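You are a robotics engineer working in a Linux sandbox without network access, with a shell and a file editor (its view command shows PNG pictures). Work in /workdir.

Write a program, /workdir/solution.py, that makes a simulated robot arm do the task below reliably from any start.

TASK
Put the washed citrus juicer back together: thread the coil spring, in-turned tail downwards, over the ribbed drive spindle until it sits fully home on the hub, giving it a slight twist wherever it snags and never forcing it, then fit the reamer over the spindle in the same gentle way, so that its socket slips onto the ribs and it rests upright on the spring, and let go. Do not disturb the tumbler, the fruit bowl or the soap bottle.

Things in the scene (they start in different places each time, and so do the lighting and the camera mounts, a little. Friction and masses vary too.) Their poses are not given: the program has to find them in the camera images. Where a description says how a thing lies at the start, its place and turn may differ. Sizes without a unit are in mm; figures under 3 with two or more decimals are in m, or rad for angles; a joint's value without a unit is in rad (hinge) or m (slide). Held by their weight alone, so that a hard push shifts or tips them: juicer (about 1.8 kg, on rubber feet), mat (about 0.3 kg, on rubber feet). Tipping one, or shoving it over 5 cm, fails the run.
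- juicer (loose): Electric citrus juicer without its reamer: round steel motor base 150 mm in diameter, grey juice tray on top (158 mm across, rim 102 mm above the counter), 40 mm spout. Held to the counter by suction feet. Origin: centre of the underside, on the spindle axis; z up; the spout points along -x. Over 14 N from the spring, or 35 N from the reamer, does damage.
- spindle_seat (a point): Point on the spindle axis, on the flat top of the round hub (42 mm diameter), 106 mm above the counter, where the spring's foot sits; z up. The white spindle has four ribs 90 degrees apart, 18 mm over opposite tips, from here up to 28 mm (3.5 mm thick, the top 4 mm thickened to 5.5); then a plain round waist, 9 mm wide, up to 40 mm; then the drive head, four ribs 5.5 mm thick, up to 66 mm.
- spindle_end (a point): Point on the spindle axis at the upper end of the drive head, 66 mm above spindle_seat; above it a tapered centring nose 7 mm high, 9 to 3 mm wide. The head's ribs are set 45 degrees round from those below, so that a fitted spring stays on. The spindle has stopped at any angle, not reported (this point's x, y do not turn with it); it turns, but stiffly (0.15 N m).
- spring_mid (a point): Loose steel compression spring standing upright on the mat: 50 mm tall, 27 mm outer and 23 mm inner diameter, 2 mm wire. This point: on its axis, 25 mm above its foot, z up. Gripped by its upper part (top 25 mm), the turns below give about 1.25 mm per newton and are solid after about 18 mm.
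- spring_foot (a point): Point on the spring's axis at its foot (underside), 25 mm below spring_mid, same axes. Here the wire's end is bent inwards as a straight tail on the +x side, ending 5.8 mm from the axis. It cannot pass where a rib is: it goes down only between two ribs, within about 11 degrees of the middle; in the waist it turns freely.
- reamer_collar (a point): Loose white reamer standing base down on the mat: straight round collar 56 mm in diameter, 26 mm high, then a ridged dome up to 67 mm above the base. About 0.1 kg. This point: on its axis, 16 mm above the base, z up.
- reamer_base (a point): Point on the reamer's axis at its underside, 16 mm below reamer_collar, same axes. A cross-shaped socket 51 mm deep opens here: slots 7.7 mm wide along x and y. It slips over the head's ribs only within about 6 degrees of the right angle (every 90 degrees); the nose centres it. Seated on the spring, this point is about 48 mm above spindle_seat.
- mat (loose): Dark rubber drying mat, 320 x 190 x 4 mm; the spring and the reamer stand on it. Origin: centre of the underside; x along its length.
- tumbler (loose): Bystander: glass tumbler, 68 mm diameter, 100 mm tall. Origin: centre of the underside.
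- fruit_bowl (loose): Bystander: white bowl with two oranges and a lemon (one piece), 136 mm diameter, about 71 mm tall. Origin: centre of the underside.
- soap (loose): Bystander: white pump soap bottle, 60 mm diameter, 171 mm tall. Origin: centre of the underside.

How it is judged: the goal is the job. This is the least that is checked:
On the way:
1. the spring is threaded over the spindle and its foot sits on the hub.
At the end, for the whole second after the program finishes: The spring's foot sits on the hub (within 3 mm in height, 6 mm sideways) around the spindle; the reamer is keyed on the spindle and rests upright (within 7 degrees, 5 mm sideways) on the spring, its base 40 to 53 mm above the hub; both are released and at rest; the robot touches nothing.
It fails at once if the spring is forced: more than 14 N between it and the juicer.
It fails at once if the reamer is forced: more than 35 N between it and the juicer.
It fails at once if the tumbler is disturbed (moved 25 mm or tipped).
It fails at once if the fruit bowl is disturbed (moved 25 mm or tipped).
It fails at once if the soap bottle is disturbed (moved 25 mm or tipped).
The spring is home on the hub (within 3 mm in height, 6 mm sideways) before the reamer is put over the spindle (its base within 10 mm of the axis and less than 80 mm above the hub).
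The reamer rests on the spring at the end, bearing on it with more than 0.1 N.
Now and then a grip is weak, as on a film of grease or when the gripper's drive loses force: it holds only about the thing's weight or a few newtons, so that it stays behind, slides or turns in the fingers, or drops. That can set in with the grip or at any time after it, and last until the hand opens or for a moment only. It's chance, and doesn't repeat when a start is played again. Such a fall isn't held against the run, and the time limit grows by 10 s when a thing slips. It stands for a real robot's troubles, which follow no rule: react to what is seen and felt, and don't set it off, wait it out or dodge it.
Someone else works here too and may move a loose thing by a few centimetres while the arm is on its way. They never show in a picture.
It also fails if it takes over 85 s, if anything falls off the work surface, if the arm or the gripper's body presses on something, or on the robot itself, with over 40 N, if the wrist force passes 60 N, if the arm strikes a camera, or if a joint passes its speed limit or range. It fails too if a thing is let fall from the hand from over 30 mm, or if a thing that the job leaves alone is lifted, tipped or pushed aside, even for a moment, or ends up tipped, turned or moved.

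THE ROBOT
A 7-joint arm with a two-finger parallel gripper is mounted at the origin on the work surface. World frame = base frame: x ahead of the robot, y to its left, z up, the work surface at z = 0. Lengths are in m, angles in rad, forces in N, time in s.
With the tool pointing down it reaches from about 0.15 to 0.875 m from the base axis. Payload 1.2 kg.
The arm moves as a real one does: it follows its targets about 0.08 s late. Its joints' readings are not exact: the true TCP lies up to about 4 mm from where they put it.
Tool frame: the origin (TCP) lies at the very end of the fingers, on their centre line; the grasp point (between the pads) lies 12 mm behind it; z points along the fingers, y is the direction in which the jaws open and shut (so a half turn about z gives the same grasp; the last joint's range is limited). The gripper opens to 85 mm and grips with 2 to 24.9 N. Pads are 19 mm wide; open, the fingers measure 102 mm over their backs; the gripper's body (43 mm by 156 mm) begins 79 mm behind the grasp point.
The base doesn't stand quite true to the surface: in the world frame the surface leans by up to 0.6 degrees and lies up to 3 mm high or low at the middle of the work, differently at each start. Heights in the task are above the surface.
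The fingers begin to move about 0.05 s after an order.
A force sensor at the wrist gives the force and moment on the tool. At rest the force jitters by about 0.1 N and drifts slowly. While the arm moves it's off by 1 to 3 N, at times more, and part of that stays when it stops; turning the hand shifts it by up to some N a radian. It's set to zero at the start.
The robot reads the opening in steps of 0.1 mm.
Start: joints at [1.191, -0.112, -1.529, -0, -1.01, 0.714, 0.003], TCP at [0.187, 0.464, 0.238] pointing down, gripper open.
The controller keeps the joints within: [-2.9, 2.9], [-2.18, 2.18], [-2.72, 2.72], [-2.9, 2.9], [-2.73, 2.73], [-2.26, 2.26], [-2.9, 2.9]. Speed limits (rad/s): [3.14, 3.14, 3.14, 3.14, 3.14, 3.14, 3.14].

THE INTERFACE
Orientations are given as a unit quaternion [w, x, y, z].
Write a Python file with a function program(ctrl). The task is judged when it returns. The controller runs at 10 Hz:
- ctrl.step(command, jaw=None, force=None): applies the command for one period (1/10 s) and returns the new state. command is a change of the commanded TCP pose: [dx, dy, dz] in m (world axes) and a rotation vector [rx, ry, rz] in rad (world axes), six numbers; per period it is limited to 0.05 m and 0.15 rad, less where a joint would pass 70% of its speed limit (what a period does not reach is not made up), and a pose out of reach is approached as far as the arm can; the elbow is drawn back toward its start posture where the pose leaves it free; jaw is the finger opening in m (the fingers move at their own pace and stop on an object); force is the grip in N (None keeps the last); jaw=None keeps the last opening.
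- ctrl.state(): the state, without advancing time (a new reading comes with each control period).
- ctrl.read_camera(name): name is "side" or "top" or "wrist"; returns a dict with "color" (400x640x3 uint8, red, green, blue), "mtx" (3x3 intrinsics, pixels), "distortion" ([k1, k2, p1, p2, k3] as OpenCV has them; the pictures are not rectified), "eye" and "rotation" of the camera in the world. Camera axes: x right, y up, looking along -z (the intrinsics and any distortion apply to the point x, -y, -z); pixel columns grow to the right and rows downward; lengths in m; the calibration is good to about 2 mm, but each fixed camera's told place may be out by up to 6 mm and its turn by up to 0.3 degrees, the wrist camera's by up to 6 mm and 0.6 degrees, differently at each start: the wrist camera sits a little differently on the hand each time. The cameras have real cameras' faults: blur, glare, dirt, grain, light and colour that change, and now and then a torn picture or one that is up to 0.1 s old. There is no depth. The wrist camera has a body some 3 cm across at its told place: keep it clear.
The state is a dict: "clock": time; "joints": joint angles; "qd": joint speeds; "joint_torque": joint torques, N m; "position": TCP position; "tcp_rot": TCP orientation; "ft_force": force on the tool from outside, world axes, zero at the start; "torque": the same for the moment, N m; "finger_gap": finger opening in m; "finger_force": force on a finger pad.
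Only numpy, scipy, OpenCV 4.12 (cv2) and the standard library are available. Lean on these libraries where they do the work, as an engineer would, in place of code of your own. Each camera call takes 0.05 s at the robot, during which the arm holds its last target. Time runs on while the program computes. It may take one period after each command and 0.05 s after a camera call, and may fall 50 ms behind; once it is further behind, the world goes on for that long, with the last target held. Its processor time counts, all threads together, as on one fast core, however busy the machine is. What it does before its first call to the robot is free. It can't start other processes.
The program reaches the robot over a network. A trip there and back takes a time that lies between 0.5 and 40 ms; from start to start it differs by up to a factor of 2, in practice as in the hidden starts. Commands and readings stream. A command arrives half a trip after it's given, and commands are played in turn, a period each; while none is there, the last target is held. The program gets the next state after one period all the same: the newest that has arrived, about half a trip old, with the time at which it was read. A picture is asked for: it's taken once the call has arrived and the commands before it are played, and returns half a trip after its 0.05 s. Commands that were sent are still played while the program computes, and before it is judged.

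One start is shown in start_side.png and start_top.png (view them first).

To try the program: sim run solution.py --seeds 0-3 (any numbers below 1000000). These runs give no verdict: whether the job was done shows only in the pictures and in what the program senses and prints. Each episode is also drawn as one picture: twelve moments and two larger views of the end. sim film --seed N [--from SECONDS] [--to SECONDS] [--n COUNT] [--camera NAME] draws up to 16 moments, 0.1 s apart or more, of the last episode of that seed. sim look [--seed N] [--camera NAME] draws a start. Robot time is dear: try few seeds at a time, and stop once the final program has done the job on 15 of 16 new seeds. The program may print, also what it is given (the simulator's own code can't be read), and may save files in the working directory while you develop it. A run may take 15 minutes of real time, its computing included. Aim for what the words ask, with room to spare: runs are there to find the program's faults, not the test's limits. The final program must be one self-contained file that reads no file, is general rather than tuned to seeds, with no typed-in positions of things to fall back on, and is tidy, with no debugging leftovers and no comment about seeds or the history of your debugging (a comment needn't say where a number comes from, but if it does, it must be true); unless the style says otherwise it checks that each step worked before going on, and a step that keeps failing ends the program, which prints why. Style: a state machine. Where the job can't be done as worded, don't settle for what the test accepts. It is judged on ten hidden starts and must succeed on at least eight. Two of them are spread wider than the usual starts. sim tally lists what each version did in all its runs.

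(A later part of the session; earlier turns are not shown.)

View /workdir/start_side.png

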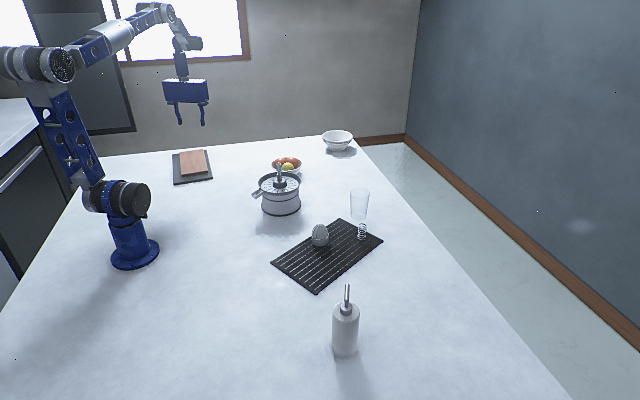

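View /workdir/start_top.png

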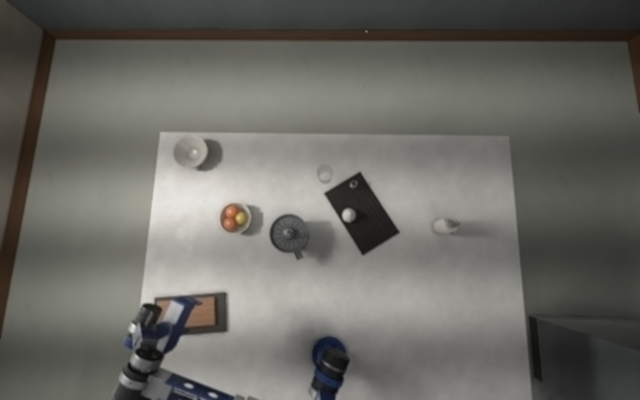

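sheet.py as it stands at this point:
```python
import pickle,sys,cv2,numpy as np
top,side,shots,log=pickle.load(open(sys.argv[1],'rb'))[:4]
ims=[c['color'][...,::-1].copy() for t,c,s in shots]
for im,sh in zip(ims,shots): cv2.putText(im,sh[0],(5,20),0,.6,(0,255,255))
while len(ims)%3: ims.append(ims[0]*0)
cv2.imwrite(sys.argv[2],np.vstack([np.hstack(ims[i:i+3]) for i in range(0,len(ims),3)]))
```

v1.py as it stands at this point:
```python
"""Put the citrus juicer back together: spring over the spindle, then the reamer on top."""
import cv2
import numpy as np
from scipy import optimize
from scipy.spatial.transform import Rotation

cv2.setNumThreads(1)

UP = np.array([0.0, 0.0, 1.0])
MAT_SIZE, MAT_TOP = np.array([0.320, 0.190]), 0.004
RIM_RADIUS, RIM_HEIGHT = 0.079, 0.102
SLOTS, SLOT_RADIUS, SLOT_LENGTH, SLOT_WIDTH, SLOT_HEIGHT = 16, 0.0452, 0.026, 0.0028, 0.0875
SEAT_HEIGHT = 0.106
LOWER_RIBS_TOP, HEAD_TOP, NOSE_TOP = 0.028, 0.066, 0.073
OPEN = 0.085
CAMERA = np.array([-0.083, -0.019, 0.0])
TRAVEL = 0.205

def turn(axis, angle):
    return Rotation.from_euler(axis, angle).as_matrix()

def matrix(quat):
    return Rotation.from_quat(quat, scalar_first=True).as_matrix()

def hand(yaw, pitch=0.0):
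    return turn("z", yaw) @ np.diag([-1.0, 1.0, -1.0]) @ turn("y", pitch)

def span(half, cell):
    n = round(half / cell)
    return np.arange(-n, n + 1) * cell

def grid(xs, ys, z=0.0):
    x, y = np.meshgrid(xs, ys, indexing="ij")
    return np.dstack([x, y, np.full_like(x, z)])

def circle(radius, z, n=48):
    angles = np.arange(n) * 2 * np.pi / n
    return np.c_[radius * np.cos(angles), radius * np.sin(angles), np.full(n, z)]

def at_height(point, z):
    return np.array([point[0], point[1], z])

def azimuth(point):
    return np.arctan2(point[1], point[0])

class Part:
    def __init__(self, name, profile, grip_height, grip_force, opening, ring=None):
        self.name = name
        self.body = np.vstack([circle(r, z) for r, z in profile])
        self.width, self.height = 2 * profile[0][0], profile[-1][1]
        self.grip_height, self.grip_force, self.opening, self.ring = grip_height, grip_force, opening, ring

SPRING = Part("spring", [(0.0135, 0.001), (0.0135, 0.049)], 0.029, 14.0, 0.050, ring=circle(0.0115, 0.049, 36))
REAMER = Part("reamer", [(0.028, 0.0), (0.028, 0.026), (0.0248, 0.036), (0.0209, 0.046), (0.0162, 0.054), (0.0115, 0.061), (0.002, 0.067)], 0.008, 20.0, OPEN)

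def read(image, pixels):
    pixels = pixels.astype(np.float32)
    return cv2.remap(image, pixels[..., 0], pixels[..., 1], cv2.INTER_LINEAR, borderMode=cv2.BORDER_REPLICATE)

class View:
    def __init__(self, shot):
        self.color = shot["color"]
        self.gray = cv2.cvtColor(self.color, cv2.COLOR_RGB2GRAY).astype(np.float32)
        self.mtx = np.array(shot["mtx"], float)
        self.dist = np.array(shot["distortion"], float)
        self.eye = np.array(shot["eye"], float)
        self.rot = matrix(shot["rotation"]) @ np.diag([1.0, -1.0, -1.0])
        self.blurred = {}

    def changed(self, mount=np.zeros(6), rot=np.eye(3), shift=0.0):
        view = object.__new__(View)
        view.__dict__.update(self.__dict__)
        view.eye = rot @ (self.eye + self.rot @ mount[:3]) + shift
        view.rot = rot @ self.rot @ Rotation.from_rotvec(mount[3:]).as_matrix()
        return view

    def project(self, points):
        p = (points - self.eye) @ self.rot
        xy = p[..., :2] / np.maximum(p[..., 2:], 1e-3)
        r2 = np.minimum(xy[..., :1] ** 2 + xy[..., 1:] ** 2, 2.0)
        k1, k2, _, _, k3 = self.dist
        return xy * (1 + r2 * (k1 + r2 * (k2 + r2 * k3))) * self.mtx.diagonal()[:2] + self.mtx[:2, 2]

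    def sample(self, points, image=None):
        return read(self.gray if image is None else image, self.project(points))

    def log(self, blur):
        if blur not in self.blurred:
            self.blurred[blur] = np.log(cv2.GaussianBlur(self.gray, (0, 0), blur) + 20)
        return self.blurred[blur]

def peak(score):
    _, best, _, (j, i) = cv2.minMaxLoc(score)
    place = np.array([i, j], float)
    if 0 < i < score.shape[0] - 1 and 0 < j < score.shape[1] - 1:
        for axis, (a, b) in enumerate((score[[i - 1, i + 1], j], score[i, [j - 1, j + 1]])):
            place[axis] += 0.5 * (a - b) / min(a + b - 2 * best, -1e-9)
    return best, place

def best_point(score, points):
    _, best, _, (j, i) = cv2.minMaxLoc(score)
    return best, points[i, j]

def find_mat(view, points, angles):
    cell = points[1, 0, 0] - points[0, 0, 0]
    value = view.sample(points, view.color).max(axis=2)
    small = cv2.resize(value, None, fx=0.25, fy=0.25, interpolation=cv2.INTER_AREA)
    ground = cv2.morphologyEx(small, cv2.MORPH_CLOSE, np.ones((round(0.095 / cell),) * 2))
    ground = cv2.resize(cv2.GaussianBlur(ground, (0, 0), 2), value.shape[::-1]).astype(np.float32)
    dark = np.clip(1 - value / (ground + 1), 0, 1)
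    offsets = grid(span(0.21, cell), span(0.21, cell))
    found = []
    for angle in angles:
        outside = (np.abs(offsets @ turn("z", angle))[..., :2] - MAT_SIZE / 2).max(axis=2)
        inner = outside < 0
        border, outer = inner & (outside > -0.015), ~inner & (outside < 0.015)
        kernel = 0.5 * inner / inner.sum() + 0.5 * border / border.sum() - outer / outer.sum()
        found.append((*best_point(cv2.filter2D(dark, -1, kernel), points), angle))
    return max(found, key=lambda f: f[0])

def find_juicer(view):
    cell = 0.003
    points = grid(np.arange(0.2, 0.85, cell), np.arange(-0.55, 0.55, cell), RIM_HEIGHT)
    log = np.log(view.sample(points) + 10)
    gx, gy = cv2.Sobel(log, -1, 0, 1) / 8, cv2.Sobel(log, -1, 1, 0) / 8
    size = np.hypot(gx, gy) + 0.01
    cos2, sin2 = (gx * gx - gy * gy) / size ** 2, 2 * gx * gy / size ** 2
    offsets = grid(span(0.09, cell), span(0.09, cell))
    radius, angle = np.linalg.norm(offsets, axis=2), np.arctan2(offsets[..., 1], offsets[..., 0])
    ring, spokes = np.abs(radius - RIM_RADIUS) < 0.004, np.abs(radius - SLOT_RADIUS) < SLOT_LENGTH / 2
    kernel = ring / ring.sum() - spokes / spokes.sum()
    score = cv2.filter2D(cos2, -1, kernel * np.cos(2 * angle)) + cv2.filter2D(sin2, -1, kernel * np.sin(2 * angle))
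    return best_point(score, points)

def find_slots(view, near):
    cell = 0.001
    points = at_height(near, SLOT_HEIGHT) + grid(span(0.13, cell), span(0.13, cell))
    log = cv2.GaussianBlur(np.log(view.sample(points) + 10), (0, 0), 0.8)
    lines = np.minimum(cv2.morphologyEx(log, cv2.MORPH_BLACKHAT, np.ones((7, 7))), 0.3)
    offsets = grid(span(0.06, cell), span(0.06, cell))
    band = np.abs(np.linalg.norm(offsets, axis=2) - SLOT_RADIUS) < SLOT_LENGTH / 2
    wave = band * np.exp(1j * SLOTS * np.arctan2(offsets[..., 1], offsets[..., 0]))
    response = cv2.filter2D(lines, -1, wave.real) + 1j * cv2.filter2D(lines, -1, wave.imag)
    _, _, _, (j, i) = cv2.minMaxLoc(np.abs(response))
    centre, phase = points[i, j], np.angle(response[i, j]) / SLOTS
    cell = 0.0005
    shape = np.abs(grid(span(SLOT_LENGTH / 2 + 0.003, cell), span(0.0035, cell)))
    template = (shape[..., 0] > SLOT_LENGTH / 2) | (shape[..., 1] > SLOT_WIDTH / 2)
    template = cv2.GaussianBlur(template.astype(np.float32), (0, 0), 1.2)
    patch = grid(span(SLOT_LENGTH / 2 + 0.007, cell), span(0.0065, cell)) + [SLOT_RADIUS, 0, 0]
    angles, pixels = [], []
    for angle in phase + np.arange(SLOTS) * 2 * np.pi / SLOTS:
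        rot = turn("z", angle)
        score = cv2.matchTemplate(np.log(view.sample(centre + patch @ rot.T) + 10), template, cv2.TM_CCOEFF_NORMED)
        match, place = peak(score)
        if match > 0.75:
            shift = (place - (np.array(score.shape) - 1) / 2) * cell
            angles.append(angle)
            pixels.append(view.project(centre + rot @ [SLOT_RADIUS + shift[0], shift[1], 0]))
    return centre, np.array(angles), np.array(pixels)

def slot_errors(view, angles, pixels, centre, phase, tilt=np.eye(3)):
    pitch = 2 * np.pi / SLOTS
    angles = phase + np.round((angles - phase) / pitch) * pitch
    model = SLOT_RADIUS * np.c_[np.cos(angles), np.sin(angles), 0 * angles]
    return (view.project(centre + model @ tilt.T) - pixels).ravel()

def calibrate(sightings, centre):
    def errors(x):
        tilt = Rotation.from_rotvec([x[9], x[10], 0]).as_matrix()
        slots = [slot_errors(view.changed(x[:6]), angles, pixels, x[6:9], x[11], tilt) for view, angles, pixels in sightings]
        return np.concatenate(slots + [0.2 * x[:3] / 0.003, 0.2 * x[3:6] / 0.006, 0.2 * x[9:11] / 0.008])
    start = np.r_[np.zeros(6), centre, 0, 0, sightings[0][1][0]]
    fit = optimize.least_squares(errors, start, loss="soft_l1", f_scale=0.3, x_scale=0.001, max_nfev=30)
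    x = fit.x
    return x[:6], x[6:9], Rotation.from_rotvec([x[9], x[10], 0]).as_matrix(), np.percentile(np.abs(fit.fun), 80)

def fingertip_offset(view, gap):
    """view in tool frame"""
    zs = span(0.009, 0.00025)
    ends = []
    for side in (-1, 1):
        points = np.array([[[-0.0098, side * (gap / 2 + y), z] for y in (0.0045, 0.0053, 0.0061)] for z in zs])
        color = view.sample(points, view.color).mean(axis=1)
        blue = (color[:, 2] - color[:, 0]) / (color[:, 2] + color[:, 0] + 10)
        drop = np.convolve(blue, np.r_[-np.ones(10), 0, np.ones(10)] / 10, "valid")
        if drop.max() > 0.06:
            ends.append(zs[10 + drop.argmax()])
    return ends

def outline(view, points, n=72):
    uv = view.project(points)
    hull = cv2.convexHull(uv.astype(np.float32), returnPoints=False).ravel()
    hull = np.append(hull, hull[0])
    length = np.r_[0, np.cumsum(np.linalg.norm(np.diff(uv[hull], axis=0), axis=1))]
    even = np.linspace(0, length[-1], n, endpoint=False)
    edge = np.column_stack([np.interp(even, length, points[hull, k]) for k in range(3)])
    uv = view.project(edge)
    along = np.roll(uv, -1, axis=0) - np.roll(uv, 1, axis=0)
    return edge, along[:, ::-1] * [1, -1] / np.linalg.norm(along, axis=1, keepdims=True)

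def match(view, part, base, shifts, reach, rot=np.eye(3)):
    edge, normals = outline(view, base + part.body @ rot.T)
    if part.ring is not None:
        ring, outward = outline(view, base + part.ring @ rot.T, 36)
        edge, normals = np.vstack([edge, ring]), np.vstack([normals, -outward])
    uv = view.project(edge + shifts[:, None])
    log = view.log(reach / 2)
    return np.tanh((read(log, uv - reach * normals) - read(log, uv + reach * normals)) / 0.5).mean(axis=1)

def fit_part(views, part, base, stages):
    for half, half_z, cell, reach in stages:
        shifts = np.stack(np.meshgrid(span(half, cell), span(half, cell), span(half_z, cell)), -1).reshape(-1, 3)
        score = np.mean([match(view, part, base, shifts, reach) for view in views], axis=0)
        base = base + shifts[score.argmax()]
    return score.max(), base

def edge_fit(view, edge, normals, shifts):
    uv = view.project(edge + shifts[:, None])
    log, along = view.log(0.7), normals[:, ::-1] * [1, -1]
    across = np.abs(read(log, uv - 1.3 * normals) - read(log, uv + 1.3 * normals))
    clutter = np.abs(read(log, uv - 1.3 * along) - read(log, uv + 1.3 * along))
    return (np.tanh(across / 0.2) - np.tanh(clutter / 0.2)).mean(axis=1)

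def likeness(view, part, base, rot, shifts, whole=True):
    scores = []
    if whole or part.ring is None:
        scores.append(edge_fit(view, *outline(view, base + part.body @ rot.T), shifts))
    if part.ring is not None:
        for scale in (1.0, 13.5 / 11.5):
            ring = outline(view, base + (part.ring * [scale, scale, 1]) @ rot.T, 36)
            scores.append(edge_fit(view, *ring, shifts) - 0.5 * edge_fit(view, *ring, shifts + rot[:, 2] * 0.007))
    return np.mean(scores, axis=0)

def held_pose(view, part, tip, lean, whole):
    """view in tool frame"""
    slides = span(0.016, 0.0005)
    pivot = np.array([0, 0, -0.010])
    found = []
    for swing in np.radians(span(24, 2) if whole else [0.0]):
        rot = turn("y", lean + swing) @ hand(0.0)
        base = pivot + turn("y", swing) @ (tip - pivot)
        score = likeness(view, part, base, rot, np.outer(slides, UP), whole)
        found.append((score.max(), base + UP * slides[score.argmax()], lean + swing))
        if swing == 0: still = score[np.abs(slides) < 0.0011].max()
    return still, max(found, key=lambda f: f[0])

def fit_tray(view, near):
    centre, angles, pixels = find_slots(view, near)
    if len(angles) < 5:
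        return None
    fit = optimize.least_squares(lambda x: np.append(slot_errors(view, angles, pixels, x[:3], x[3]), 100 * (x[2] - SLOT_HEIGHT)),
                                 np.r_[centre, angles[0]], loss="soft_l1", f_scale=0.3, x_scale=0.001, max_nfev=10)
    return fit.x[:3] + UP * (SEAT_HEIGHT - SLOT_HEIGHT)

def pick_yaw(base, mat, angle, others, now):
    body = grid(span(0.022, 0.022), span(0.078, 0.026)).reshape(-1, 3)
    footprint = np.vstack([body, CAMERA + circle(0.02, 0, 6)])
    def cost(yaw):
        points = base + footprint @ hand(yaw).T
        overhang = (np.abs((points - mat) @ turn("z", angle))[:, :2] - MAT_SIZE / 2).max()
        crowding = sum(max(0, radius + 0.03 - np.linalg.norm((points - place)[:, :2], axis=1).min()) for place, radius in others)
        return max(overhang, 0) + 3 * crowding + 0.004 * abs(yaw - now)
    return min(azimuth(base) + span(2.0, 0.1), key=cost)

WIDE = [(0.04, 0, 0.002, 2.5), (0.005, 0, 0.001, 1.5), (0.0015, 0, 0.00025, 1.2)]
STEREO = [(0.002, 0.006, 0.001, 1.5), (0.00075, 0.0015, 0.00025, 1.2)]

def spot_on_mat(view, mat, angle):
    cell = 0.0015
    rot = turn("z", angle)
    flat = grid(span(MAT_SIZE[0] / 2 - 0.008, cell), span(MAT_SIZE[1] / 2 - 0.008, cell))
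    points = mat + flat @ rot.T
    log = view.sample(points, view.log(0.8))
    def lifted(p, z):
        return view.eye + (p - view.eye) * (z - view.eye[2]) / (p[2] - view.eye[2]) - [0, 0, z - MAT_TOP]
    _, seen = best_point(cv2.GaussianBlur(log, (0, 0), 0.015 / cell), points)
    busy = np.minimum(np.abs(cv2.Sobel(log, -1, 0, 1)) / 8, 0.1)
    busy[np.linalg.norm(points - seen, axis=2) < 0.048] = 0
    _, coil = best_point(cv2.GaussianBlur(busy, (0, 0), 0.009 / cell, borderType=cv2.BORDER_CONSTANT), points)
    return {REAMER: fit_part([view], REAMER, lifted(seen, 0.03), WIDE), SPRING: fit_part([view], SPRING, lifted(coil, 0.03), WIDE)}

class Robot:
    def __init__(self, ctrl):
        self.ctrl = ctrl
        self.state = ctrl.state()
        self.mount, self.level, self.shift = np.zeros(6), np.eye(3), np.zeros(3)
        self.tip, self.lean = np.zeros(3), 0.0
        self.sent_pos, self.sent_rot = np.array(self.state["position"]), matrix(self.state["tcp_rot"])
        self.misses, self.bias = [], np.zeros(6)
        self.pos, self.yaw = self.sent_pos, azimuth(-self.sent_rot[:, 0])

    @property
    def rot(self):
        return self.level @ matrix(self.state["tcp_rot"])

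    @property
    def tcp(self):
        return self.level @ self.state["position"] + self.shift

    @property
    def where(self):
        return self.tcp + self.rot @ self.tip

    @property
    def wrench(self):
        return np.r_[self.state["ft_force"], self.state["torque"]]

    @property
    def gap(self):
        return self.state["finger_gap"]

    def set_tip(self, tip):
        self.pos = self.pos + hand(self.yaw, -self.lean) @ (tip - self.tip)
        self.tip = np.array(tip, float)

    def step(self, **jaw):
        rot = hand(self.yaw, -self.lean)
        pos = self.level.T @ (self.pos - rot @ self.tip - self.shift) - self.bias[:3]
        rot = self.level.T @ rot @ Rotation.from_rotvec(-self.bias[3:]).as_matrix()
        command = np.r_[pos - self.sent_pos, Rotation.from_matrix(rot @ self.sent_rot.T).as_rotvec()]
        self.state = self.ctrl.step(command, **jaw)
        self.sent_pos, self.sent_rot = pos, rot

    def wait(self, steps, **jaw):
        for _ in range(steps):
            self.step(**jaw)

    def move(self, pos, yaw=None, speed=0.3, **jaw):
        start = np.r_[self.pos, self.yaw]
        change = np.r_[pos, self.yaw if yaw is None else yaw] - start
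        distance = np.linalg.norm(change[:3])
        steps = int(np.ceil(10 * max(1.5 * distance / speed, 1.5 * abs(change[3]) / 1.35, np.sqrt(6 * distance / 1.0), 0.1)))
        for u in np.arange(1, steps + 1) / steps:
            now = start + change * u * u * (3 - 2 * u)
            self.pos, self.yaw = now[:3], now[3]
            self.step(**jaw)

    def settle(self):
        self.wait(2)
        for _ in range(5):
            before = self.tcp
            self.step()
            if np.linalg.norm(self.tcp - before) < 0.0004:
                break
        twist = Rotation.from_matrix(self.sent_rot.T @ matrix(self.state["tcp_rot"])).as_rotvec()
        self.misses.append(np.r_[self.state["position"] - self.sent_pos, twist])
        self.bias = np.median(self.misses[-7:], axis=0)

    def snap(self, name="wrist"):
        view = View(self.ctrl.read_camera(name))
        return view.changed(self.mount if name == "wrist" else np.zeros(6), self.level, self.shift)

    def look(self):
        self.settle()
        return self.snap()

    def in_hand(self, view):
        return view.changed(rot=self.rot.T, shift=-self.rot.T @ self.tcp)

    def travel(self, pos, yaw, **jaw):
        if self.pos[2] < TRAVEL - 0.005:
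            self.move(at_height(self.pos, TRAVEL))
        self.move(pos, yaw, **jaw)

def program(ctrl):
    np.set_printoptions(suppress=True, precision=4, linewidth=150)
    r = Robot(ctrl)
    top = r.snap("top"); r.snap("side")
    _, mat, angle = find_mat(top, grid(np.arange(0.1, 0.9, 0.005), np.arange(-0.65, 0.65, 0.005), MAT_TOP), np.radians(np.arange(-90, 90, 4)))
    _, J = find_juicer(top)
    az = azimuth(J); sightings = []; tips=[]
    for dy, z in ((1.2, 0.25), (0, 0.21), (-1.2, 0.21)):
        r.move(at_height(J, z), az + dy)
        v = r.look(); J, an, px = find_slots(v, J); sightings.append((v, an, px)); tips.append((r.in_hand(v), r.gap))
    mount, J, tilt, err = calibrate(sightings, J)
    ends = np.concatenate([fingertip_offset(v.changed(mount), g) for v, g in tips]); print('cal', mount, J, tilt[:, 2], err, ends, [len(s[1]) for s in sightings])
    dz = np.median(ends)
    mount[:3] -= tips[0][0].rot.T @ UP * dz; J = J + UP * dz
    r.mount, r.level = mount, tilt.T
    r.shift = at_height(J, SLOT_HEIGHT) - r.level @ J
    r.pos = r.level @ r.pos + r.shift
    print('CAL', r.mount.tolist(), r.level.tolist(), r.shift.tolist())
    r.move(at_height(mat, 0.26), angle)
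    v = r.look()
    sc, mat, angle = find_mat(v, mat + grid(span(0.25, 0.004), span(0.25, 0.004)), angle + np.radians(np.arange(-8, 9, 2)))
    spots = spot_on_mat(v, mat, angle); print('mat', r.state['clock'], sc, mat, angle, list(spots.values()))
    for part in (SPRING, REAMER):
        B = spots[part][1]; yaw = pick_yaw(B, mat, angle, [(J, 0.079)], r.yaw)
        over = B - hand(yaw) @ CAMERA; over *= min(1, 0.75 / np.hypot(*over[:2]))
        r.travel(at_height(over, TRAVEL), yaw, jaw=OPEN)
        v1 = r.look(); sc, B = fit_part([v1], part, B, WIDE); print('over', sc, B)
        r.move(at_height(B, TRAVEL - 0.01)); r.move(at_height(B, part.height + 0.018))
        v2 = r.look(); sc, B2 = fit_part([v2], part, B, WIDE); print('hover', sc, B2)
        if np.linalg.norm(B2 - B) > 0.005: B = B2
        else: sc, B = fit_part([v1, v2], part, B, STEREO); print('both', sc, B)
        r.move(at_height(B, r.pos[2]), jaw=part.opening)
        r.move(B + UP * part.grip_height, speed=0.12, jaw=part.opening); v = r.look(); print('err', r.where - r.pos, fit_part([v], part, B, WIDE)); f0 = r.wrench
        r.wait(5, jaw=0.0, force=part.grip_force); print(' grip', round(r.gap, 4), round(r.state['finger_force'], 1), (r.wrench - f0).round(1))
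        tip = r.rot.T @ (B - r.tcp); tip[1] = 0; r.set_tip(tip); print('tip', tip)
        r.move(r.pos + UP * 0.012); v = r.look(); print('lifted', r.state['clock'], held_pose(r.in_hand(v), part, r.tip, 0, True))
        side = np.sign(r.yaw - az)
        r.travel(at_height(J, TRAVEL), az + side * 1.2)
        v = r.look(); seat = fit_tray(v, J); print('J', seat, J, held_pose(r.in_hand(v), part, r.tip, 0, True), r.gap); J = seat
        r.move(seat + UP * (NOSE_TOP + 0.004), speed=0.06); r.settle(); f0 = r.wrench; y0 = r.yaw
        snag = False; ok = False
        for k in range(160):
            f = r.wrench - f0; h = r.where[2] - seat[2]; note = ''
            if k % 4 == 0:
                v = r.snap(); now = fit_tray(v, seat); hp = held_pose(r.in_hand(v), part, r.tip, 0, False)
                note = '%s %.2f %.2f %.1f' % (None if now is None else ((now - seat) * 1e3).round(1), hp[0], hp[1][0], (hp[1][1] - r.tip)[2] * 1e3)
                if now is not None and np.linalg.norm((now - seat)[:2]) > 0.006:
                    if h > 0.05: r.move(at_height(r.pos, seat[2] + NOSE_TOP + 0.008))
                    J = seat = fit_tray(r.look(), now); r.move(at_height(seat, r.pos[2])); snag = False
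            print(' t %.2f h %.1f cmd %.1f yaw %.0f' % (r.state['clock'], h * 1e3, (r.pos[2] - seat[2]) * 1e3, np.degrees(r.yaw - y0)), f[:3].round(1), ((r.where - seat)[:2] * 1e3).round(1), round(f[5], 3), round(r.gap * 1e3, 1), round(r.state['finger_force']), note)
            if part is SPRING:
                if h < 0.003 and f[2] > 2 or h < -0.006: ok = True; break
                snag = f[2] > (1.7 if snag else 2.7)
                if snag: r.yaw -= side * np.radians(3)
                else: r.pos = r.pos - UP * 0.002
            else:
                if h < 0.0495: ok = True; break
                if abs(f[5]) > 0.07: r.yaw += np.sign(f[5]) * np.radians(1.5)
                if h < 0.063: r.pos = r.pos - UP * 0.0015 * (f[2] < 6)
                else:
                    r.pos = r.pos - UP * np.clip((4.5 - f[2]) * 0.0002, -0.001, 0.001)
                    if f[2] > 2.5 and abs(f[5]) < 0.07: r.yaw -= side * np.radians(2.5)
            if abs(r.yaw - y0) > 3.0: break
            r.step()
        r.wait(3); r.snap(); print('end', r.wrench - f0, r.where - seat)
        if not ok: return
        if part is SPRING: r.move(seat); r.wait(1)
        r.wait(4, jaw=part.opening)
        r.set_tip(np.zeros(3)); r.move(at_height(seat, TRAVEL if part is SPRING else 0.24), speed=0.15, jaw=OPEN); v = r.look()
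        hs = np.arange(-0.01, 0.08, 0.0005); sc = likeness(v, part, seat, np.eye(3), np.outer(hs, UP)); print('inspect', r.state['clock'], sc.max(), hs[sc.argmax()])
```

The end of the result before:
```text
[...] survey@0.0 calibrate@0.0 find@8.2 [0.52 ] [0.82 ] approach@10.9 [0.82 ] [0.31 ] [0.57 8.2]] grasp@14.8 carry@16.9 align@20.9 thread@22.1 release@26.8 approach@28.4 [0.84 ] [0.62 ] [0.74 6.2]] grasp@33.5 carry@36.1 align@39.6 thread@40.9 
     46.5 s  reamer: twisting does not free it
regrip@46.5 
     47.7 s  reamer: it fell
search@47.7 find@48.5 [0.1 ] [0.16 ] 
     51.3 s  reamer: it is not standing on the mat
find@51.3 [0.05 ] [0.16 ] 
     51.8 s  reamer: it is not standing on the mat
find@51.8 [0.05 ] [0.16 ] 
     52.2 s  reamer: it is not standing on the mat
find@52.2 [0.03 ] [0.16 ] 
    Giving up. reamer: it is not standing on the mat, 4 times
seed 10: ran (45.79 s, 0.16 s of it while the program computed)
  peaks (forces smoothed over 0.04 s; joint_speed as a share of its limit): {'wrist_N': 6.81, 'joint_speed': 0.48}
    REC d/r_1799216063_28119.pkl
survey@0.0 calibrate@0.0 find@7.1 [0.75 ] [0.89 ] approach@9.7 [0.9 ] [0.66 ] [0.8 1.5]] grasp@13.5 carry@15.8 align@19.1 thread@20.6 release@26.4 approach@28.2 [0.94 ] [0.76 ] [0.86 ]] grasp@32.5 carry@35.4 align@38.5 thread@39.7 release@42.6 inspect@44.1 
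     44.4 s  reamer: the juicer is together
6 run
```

```bash
cd /workdir; cat > trace.py <<'E'
import pickle,sys,numpy as np
np.set_printoptions(suppress=True,linewidth=200)
_,_,shots,log=pickle.load(open(sys.argv[1],'rb')); a,b=map(float,sys.argv[2:4]); f0=None
for c,k,s,t,w,p,y in log:
    if a<=s['clock']<=b:
        if f0 is None: f0=np.r_[s['ft_force'],s['torque']]
        f=np.r_[s['ft_force'],s['torque']]-f0
        print('%.2f %-8s'%(s['clock'],t[:8]),(w*1e3).round(1),'cmd %.1f yaw %.0f'%(p[2]*1e3,np.degrees(y)),f[:3].round(1),'tz %.3f gap %.1f ff %.1f'%(f[5],s['finger_gap']*1e3,s['finger_force']))
E
cat > sheet.py <<'E'
import pickle,sys,cv2,numpy as np
top,side,shots,log=pickle.load(open(sys.argv[1],'rb'))[:4]
a,b=map(float,sys.argv[2:4]); shots=[s for s in shots if a<=s[2]['clock']<=b]
if len(shots)>12: shots=[shots[int(round(i))] for i in np.linspace(0,len(shots)-1,12)]
ims=[c['color'][...,::-1].copy() for t,c,s in shots]
for im,sh in zip(ims,shots): cv2.putText(im,sh[0],(5,20),0,.6,(0,255,255))
while len(ims)%3: ims.append(ims[0]*0)
cv2.imwrite('s0.png',np.vstack([np.hstack(ims[i:i+3]) for i in range(0,len(ims),3)]))
E
F=d/r_1799216060_27748.pkl; python3 trace.py $F 40.9 48; grep -A40 'seed 9' out_b.txt | grep -e fit -e CAL; python3 sheet.py $F 5 41.5
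```

View /workdir/s0.png

```text
40.97 thread   [ 0.6  0.2 75.6] cmd 74.0 yaw -89 [0. 0. 0.] tz 0.000 gap 54.5 ff 20.0
41.07 thread   [ 0.5  0.3 73.8] cmd 72.0 yaw -89 [-0.   0.2  0.2] tz -0.008 gap 54.5 ff 20.0
41.17 thread   [ 0.3  0.2 71.7] cmd 70.0 yaw -89 [0.2 0.2 0.7] tz -0.007 gap 54.5 ff 20.0
41.33 thread   [ 0.1  0.1 69.7] cmd 69.0 yaw -89 [ 0.2  0.5 -0.1] tz -0.006 gap 54.5 ff 20.0
41.43 thread   [ 0.2 -0.  68.9] cmd 68.0 yaw -89 [0.2 0.8 0.2] tz -0.001 gap 54.5 ff 20.0
41.53 thread   [ 0.2 -0.  68.1] cmd 67.0 yaw -89 [0.1 0.4 1.5] tz -0.010 gap 54.5 ff 20.0
41.63 thread   [ 0.2 -0.  68. ] cmd 66.0 yaw -89 [0.2 0.4 3.7] tz 0.002 gap 54.5 ff 20.0
41.79 thread   [ 0.2 -0.1 67.9] cmd 66.0 yaw -89 [-0.8  0.7  6.6] tz -0.004 gap 54.5 ff 20.0
41.89 thread   [ 0.3 -0.1 67.9] cmd 66.3 yaw -86 [-0.5  0.4  6.7] tz -0.014 gap 54.5 ff 20.0
41.99 thread   [ 0.5 -0.1 67.9] cmd 66.7 yaw -83 [0.3 1.  6. ] tz -0.011 gap 54.5 ff 20.0
42.09 thread   [ 0.6 -0.1 67.9] cmd 66.9 yaw -81 [-0.7  0.7  5.4] tz -0.015 gap 54.5 ff 20.0
42.25 thread   [ 0.7 -0.1 68. ] cmd 67.1 yaw -78 [0.2 0.8 5.6] tz -0.020 gap 54.5 ff 20.0
42.35 thread   [ 0.7 -0.1 67.9] cmd 67.3 yaw -75 [0.3 0.3 4.4] tz -0.014 gap 54.5 ff 20.0
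42.45 thread   [ 0.7 -0.  67.9] cmd 67.4 yaw -72 [1.  0.3 4.8] tz -0.014 gap 54.5 ff 20.0
42.55 thread   [ 0.7  0.  67.9] cmd 67.5 yaw -70 [0.5 0.8 4.4] tz -0.021 gap 54.5 ff 20.0
42.71 thread   [ 0.7  0.1 67.9] cmd 67.6 yaw -67 [ 0.6 -0.2  4.4] tz -0.020 gap 54.5 ff 20.0
42.81 thread   [ 0.7  0.2 67.9] cmd 67.6 yaw -64 [0.9 0.  4.9] tz -0.018 gap 54.5 ff 20.0
42.91 thread   [ 0.7  0.4 67.8] cmd 67.7 yaw -61 [0.6 0.3 4.1] tz -0.018 gap 54.5 ff 20.0
43.01 thread   [ 0.7  0.6 67.8] cmd 67.8 yaw -59 [-0.1  0.6  4.3] tz -0.019 gap 54.5 ff 20.0
43.17 thread   [ 0.7  1.  67.7] cmd 67.8 yaw -56 [ 0.8 -0.3  3.5] tz -0.012 gap 54.5 ff 20.0
43.27 thread   [ 0.6  1.1 67.7] cmd 67.7 yaw -53 [ 0.8 -0.2  4.3] tz -0.011 gap 54.5 ff 20.0
43.37 thread   [ 0.5  1.1 67.7] cmd 67.8 yaw -50 [0.  0.6 3.5] tz -0.006 gap 54.5 ff 20.0
43.47 thread   [ 0.4  1.1 67.6] cmd 67.7 yaw -48 [-0.7  0.3  3. ] tz -0.009 gap 54.5 ff 20.0
43.63 thread   [ 0.1  0.8 67.4] cmd 67.6 yaw -45 [-0.  -0.4  3.5] tz -0.005 gap 54.5 ff 20.0
43.73 thread   [-0.1  0.6 67.4] cmd 67.6 yaw -42 [-0.2  0.5  3.9] tz -0.022 gap 54.5 ff 20.0
43.83 thread   [-0.   0.4 67.4] cmd 67.6 yaw -39 [ 0.2 -0.   3.6] tz -0.014 gap 54.5 ff 20.0
43.93 thread   [ 0.   0.2 67.4] cmd 67.6 yaw -37 [ 0.3 -0.2  4. ] tz -0.009 gap 54.5 ff 20.0
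44.10 thread   [ 0.3  0.2 67.6] cmd 67.6 yaw -34 [ 0.6 -0.4  6.1] tz -0.013 gap 54.5 ff 20.0
44.20 thread   [ 0.3  0.2 67.7] cmd 67.8 yaw -31 [ 1.  -1.1  7.4] tz -0.019 gap 54.5 ff 20.0
44.30 thread   [ 0.3  0.2 67.7] cmd 68.3 yaw -28 [-0.1  0.3  6.9] tz -0.029 gap 54.5 ff 20.0
44.40 thread   [ 0.3  0.2 67.8] cmd 68.6 yaw -26 [ 0.6 -0.1  8.5] tz -0.019 gap 54.5 ff 20.0
44.57 thread   [ 0.3  0.2 67.9] cmd 69.2 yaw -23 [ 0.6 -0.5  8. ] tz -0.019 gap 54.5 ff 20.0
44.67 thread   [ 0.2  0.2 67.9] cmd 69.7 yaw -20 [ 1.2 -0.7  6.5] tz -0.019 gap 54.5 ff 20.0
44.77 thread   [ 0.1  0.2 67.9] cmd 70.0 yaw -17 [ 0.9 -0.7  5.6] tz -0.015 gap 54.5 ff 20.0
44.87 thread   [ 0.1  0.2 68. ] cmd 70.2 yaw -15 [ 1.2 -0.5  6.3] tz -0.022 gap 54.5 ff 20.0
45.03 thread   [ 0.   0.2 68. ] cmd 70.5 yaw -12 [ 1.2 -0.6  4. ] tz 0.005 gap 54.5 ff 20.0
45.13 thread   [-0.   0.2 68. ] cmd 70.5 yaw -9 [ 1.2 -1.   3.7] tz -0.013 gap 54.5 ff 20.0
45.23 thread   [-0.1  0.2 68. ] cmd 70.4 yaw -6 [ 0.8 -0.7  4.5] tz -0.010 gap 54.5 ff 20.0
45.33 thread   [-0.1  0.2 68. ] cmd 70.5 yaw -4 [ 1.1 -0.5  4. ] tz 0.001 gap 54.5 ff 20.0
45.50 thread   [-0.2  0.2 68.1] cmd 70.5 yaw -1 [ 1.3 -0.6  2.7] tz -0.005 gap 54.5 ff 20.0
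45.60 thread   [-0.3  0.2 68.1] cmd 70.4 yaw 2 [0.4 0.2 2.6] tz -0.005 gap 54.5 ff 20.0
45.70 thread   [-0.4  0.1 68.1] cmd 70.2 yaw 5 [ 1.3 -0.1  3.2] tz 0.001 gap 54.5 ff 20.0
45.80 thread   [-0.4  0.1 68.1] cmd 70.1 yaw 7 [ 1.2 -0.7  2.4] tz -0.006 gap 54.5 ff 20.0
45.96 thread   [-0.5 -0.  68.1] cmd 69.9 yaw 10 [ 1.9 -0.8  2.6] tz -0.004 gap 54.5 ff 20.0
46.06 thread   [-0.6 -0.1 68.1] cmd 69.8 yaw 13 [ 1.2 -0.7  2.3] tz -0.001 gap 54.5 ff 20.0
46.16 thread   [-0.6 -0.1 68. ] cmd 69.6 yaw 16 [ 1.  -0.1  2.5] tz 0.000 gap 54.5 ff 20.0
46.26 thread   [-0.7 -0.2 68. ] cmd 69.4 yaw 18 [0.6 1.  3. ] tz 0.003 gap 54.5 ff 20.0
46.42 thread   [-0.7 -0.3 68. ] cmd 69.3 yaw 21 [ 0.4 -0.5  1.7] tz -0.010 gap 54.5 ff 20.0
46.52 thread   [-0.7 -0.4 68. ] cmd 69.0 yaw 24 [ 1.1 -0.1  2.4] tz 0.004 gap 54.5 ff 20.0
46.62 regrip   [-0.7 -0.5 68. ] cmd 68.0 yaw 27 [ 1.4 -0.2  2.1] tz 0.006 gap 54.5 ff 20.0
46.72 regrip   [-0.7 -0.5 67.8] cmd 68.0 yaw 27 [ 1.2 -0.3  0.8] tz 0.006 gap 56.4 ff 0.0
46.82 regrip   [-0.7 -0.5 67.8] cmd 68.0 yaw 27 [ 1.2 -0.3  0.5] tz -0.000 gap 58.6 ff 0.0
46.92 regrip   [-1.2 -0.2 67.9] cmd 67.0 yaw 27 [ 1.1 -0.3  0.9] tz 0.009 gap 60.1 ff 0.0
47.02 regrip   [-0.5 -0.3 67.9] cmd 66.0 yaw 27 [ 0.9 -0.   1.2] tz 0.019 gap 60.9 ff 0.3
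47.12 regrip   [-0.6 -0.1 67. ] cmd 66.0 yaw 27 [0.8 0.1 1.6] tz 0.013 gap 61.0 ff 0.3
47.27 regrip   [-0.2  0.1 65.9] cmd 63.2 yaw 27 [0.7 0.3 2.4] tz 0.003 gap 61.0 ff 0.5
47.38 regrip   [-0.7  1.5 62.1] cmd 57.0 yaw 27 [-1.1  1.4  2.1] tz 0.019 gap 61.0 ff 1.0
47.48 regrip   [-0.4  4.9 55.5] cmd 50.8 yaw 27 [0.8 3.7 2.4] tz -0.013 gap 61.0 ff 1.8
47.58 regrip   [-1.4  5.2 49.7] cmd 48.0 yaw 27 [-1.5  3.5  3.2] tz -0.003 gap 61.1 ff 2.3
47.67 regrip   [-1.8  5.2 47.3] cmd 48.0 yaw 27 [-2.5  4.4  3.2] tz -0.009 gap 61.1 ff 2.7
47.83 search   [-1.2  4.5 56.2] cmd 61.3 yaw 27 [-1.2  3.3  2.3] tz 0.017 gap 63.2 ff 1.9
47.93 search   [ 1.   1.2 59.5] cmd 71.6 yaw 27 [2.9 0.4 0.3] tz 0.019 gap 74.2 ff 0.0
    CAL [-0.002448294289470359, -0.002931044923943734, 0.0018595986789227722, -0.011385971739789872, -0.0025634234841925337, -0.0008773025048457469] [[0.999880494080371, -5.5760487005450075e-05, -0.015459445279865975], [-5.5760487005450075e-05, 0.9999739826117339, -0.00721325102819912], [0.015459445279865975, 0.00721325102819912, 0.9998544766921049]] [0.001349577256683221, 0.0006297017362636437, -0.00368674869378538]
          fit spring 1 0.52 [598.3 367.3   4. ]
          fit reamer 1 0.82 [473.9 270.8   4. ]
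          fit spring 1 0.82 [597. 366.   4.]
          fit spring 1 0.31 [596.3 368.3   4. ]
          fit spring 2 0.57 [597.3 366.3   8.2]
          fit reamer 1 0.84 [474.7 269.8   4. ]
          fit reamer 1 0.62 [474.4 270.6   4. ]
          fit reamer 2 0.74 [474.9 270.1   6.2]
          fit spring 1 0.1 [403.9 370.5   4. ]
          fit reamer 1 0.16 [577.9 418.9   4. ]
          fit spring 1 0.05 [462.9 331.4   4. ]
          fit reamer 1 0.16 [578.1 419.4   4. ]
          fit spring 1 0.05 [462.7 331.3   4. ]
```

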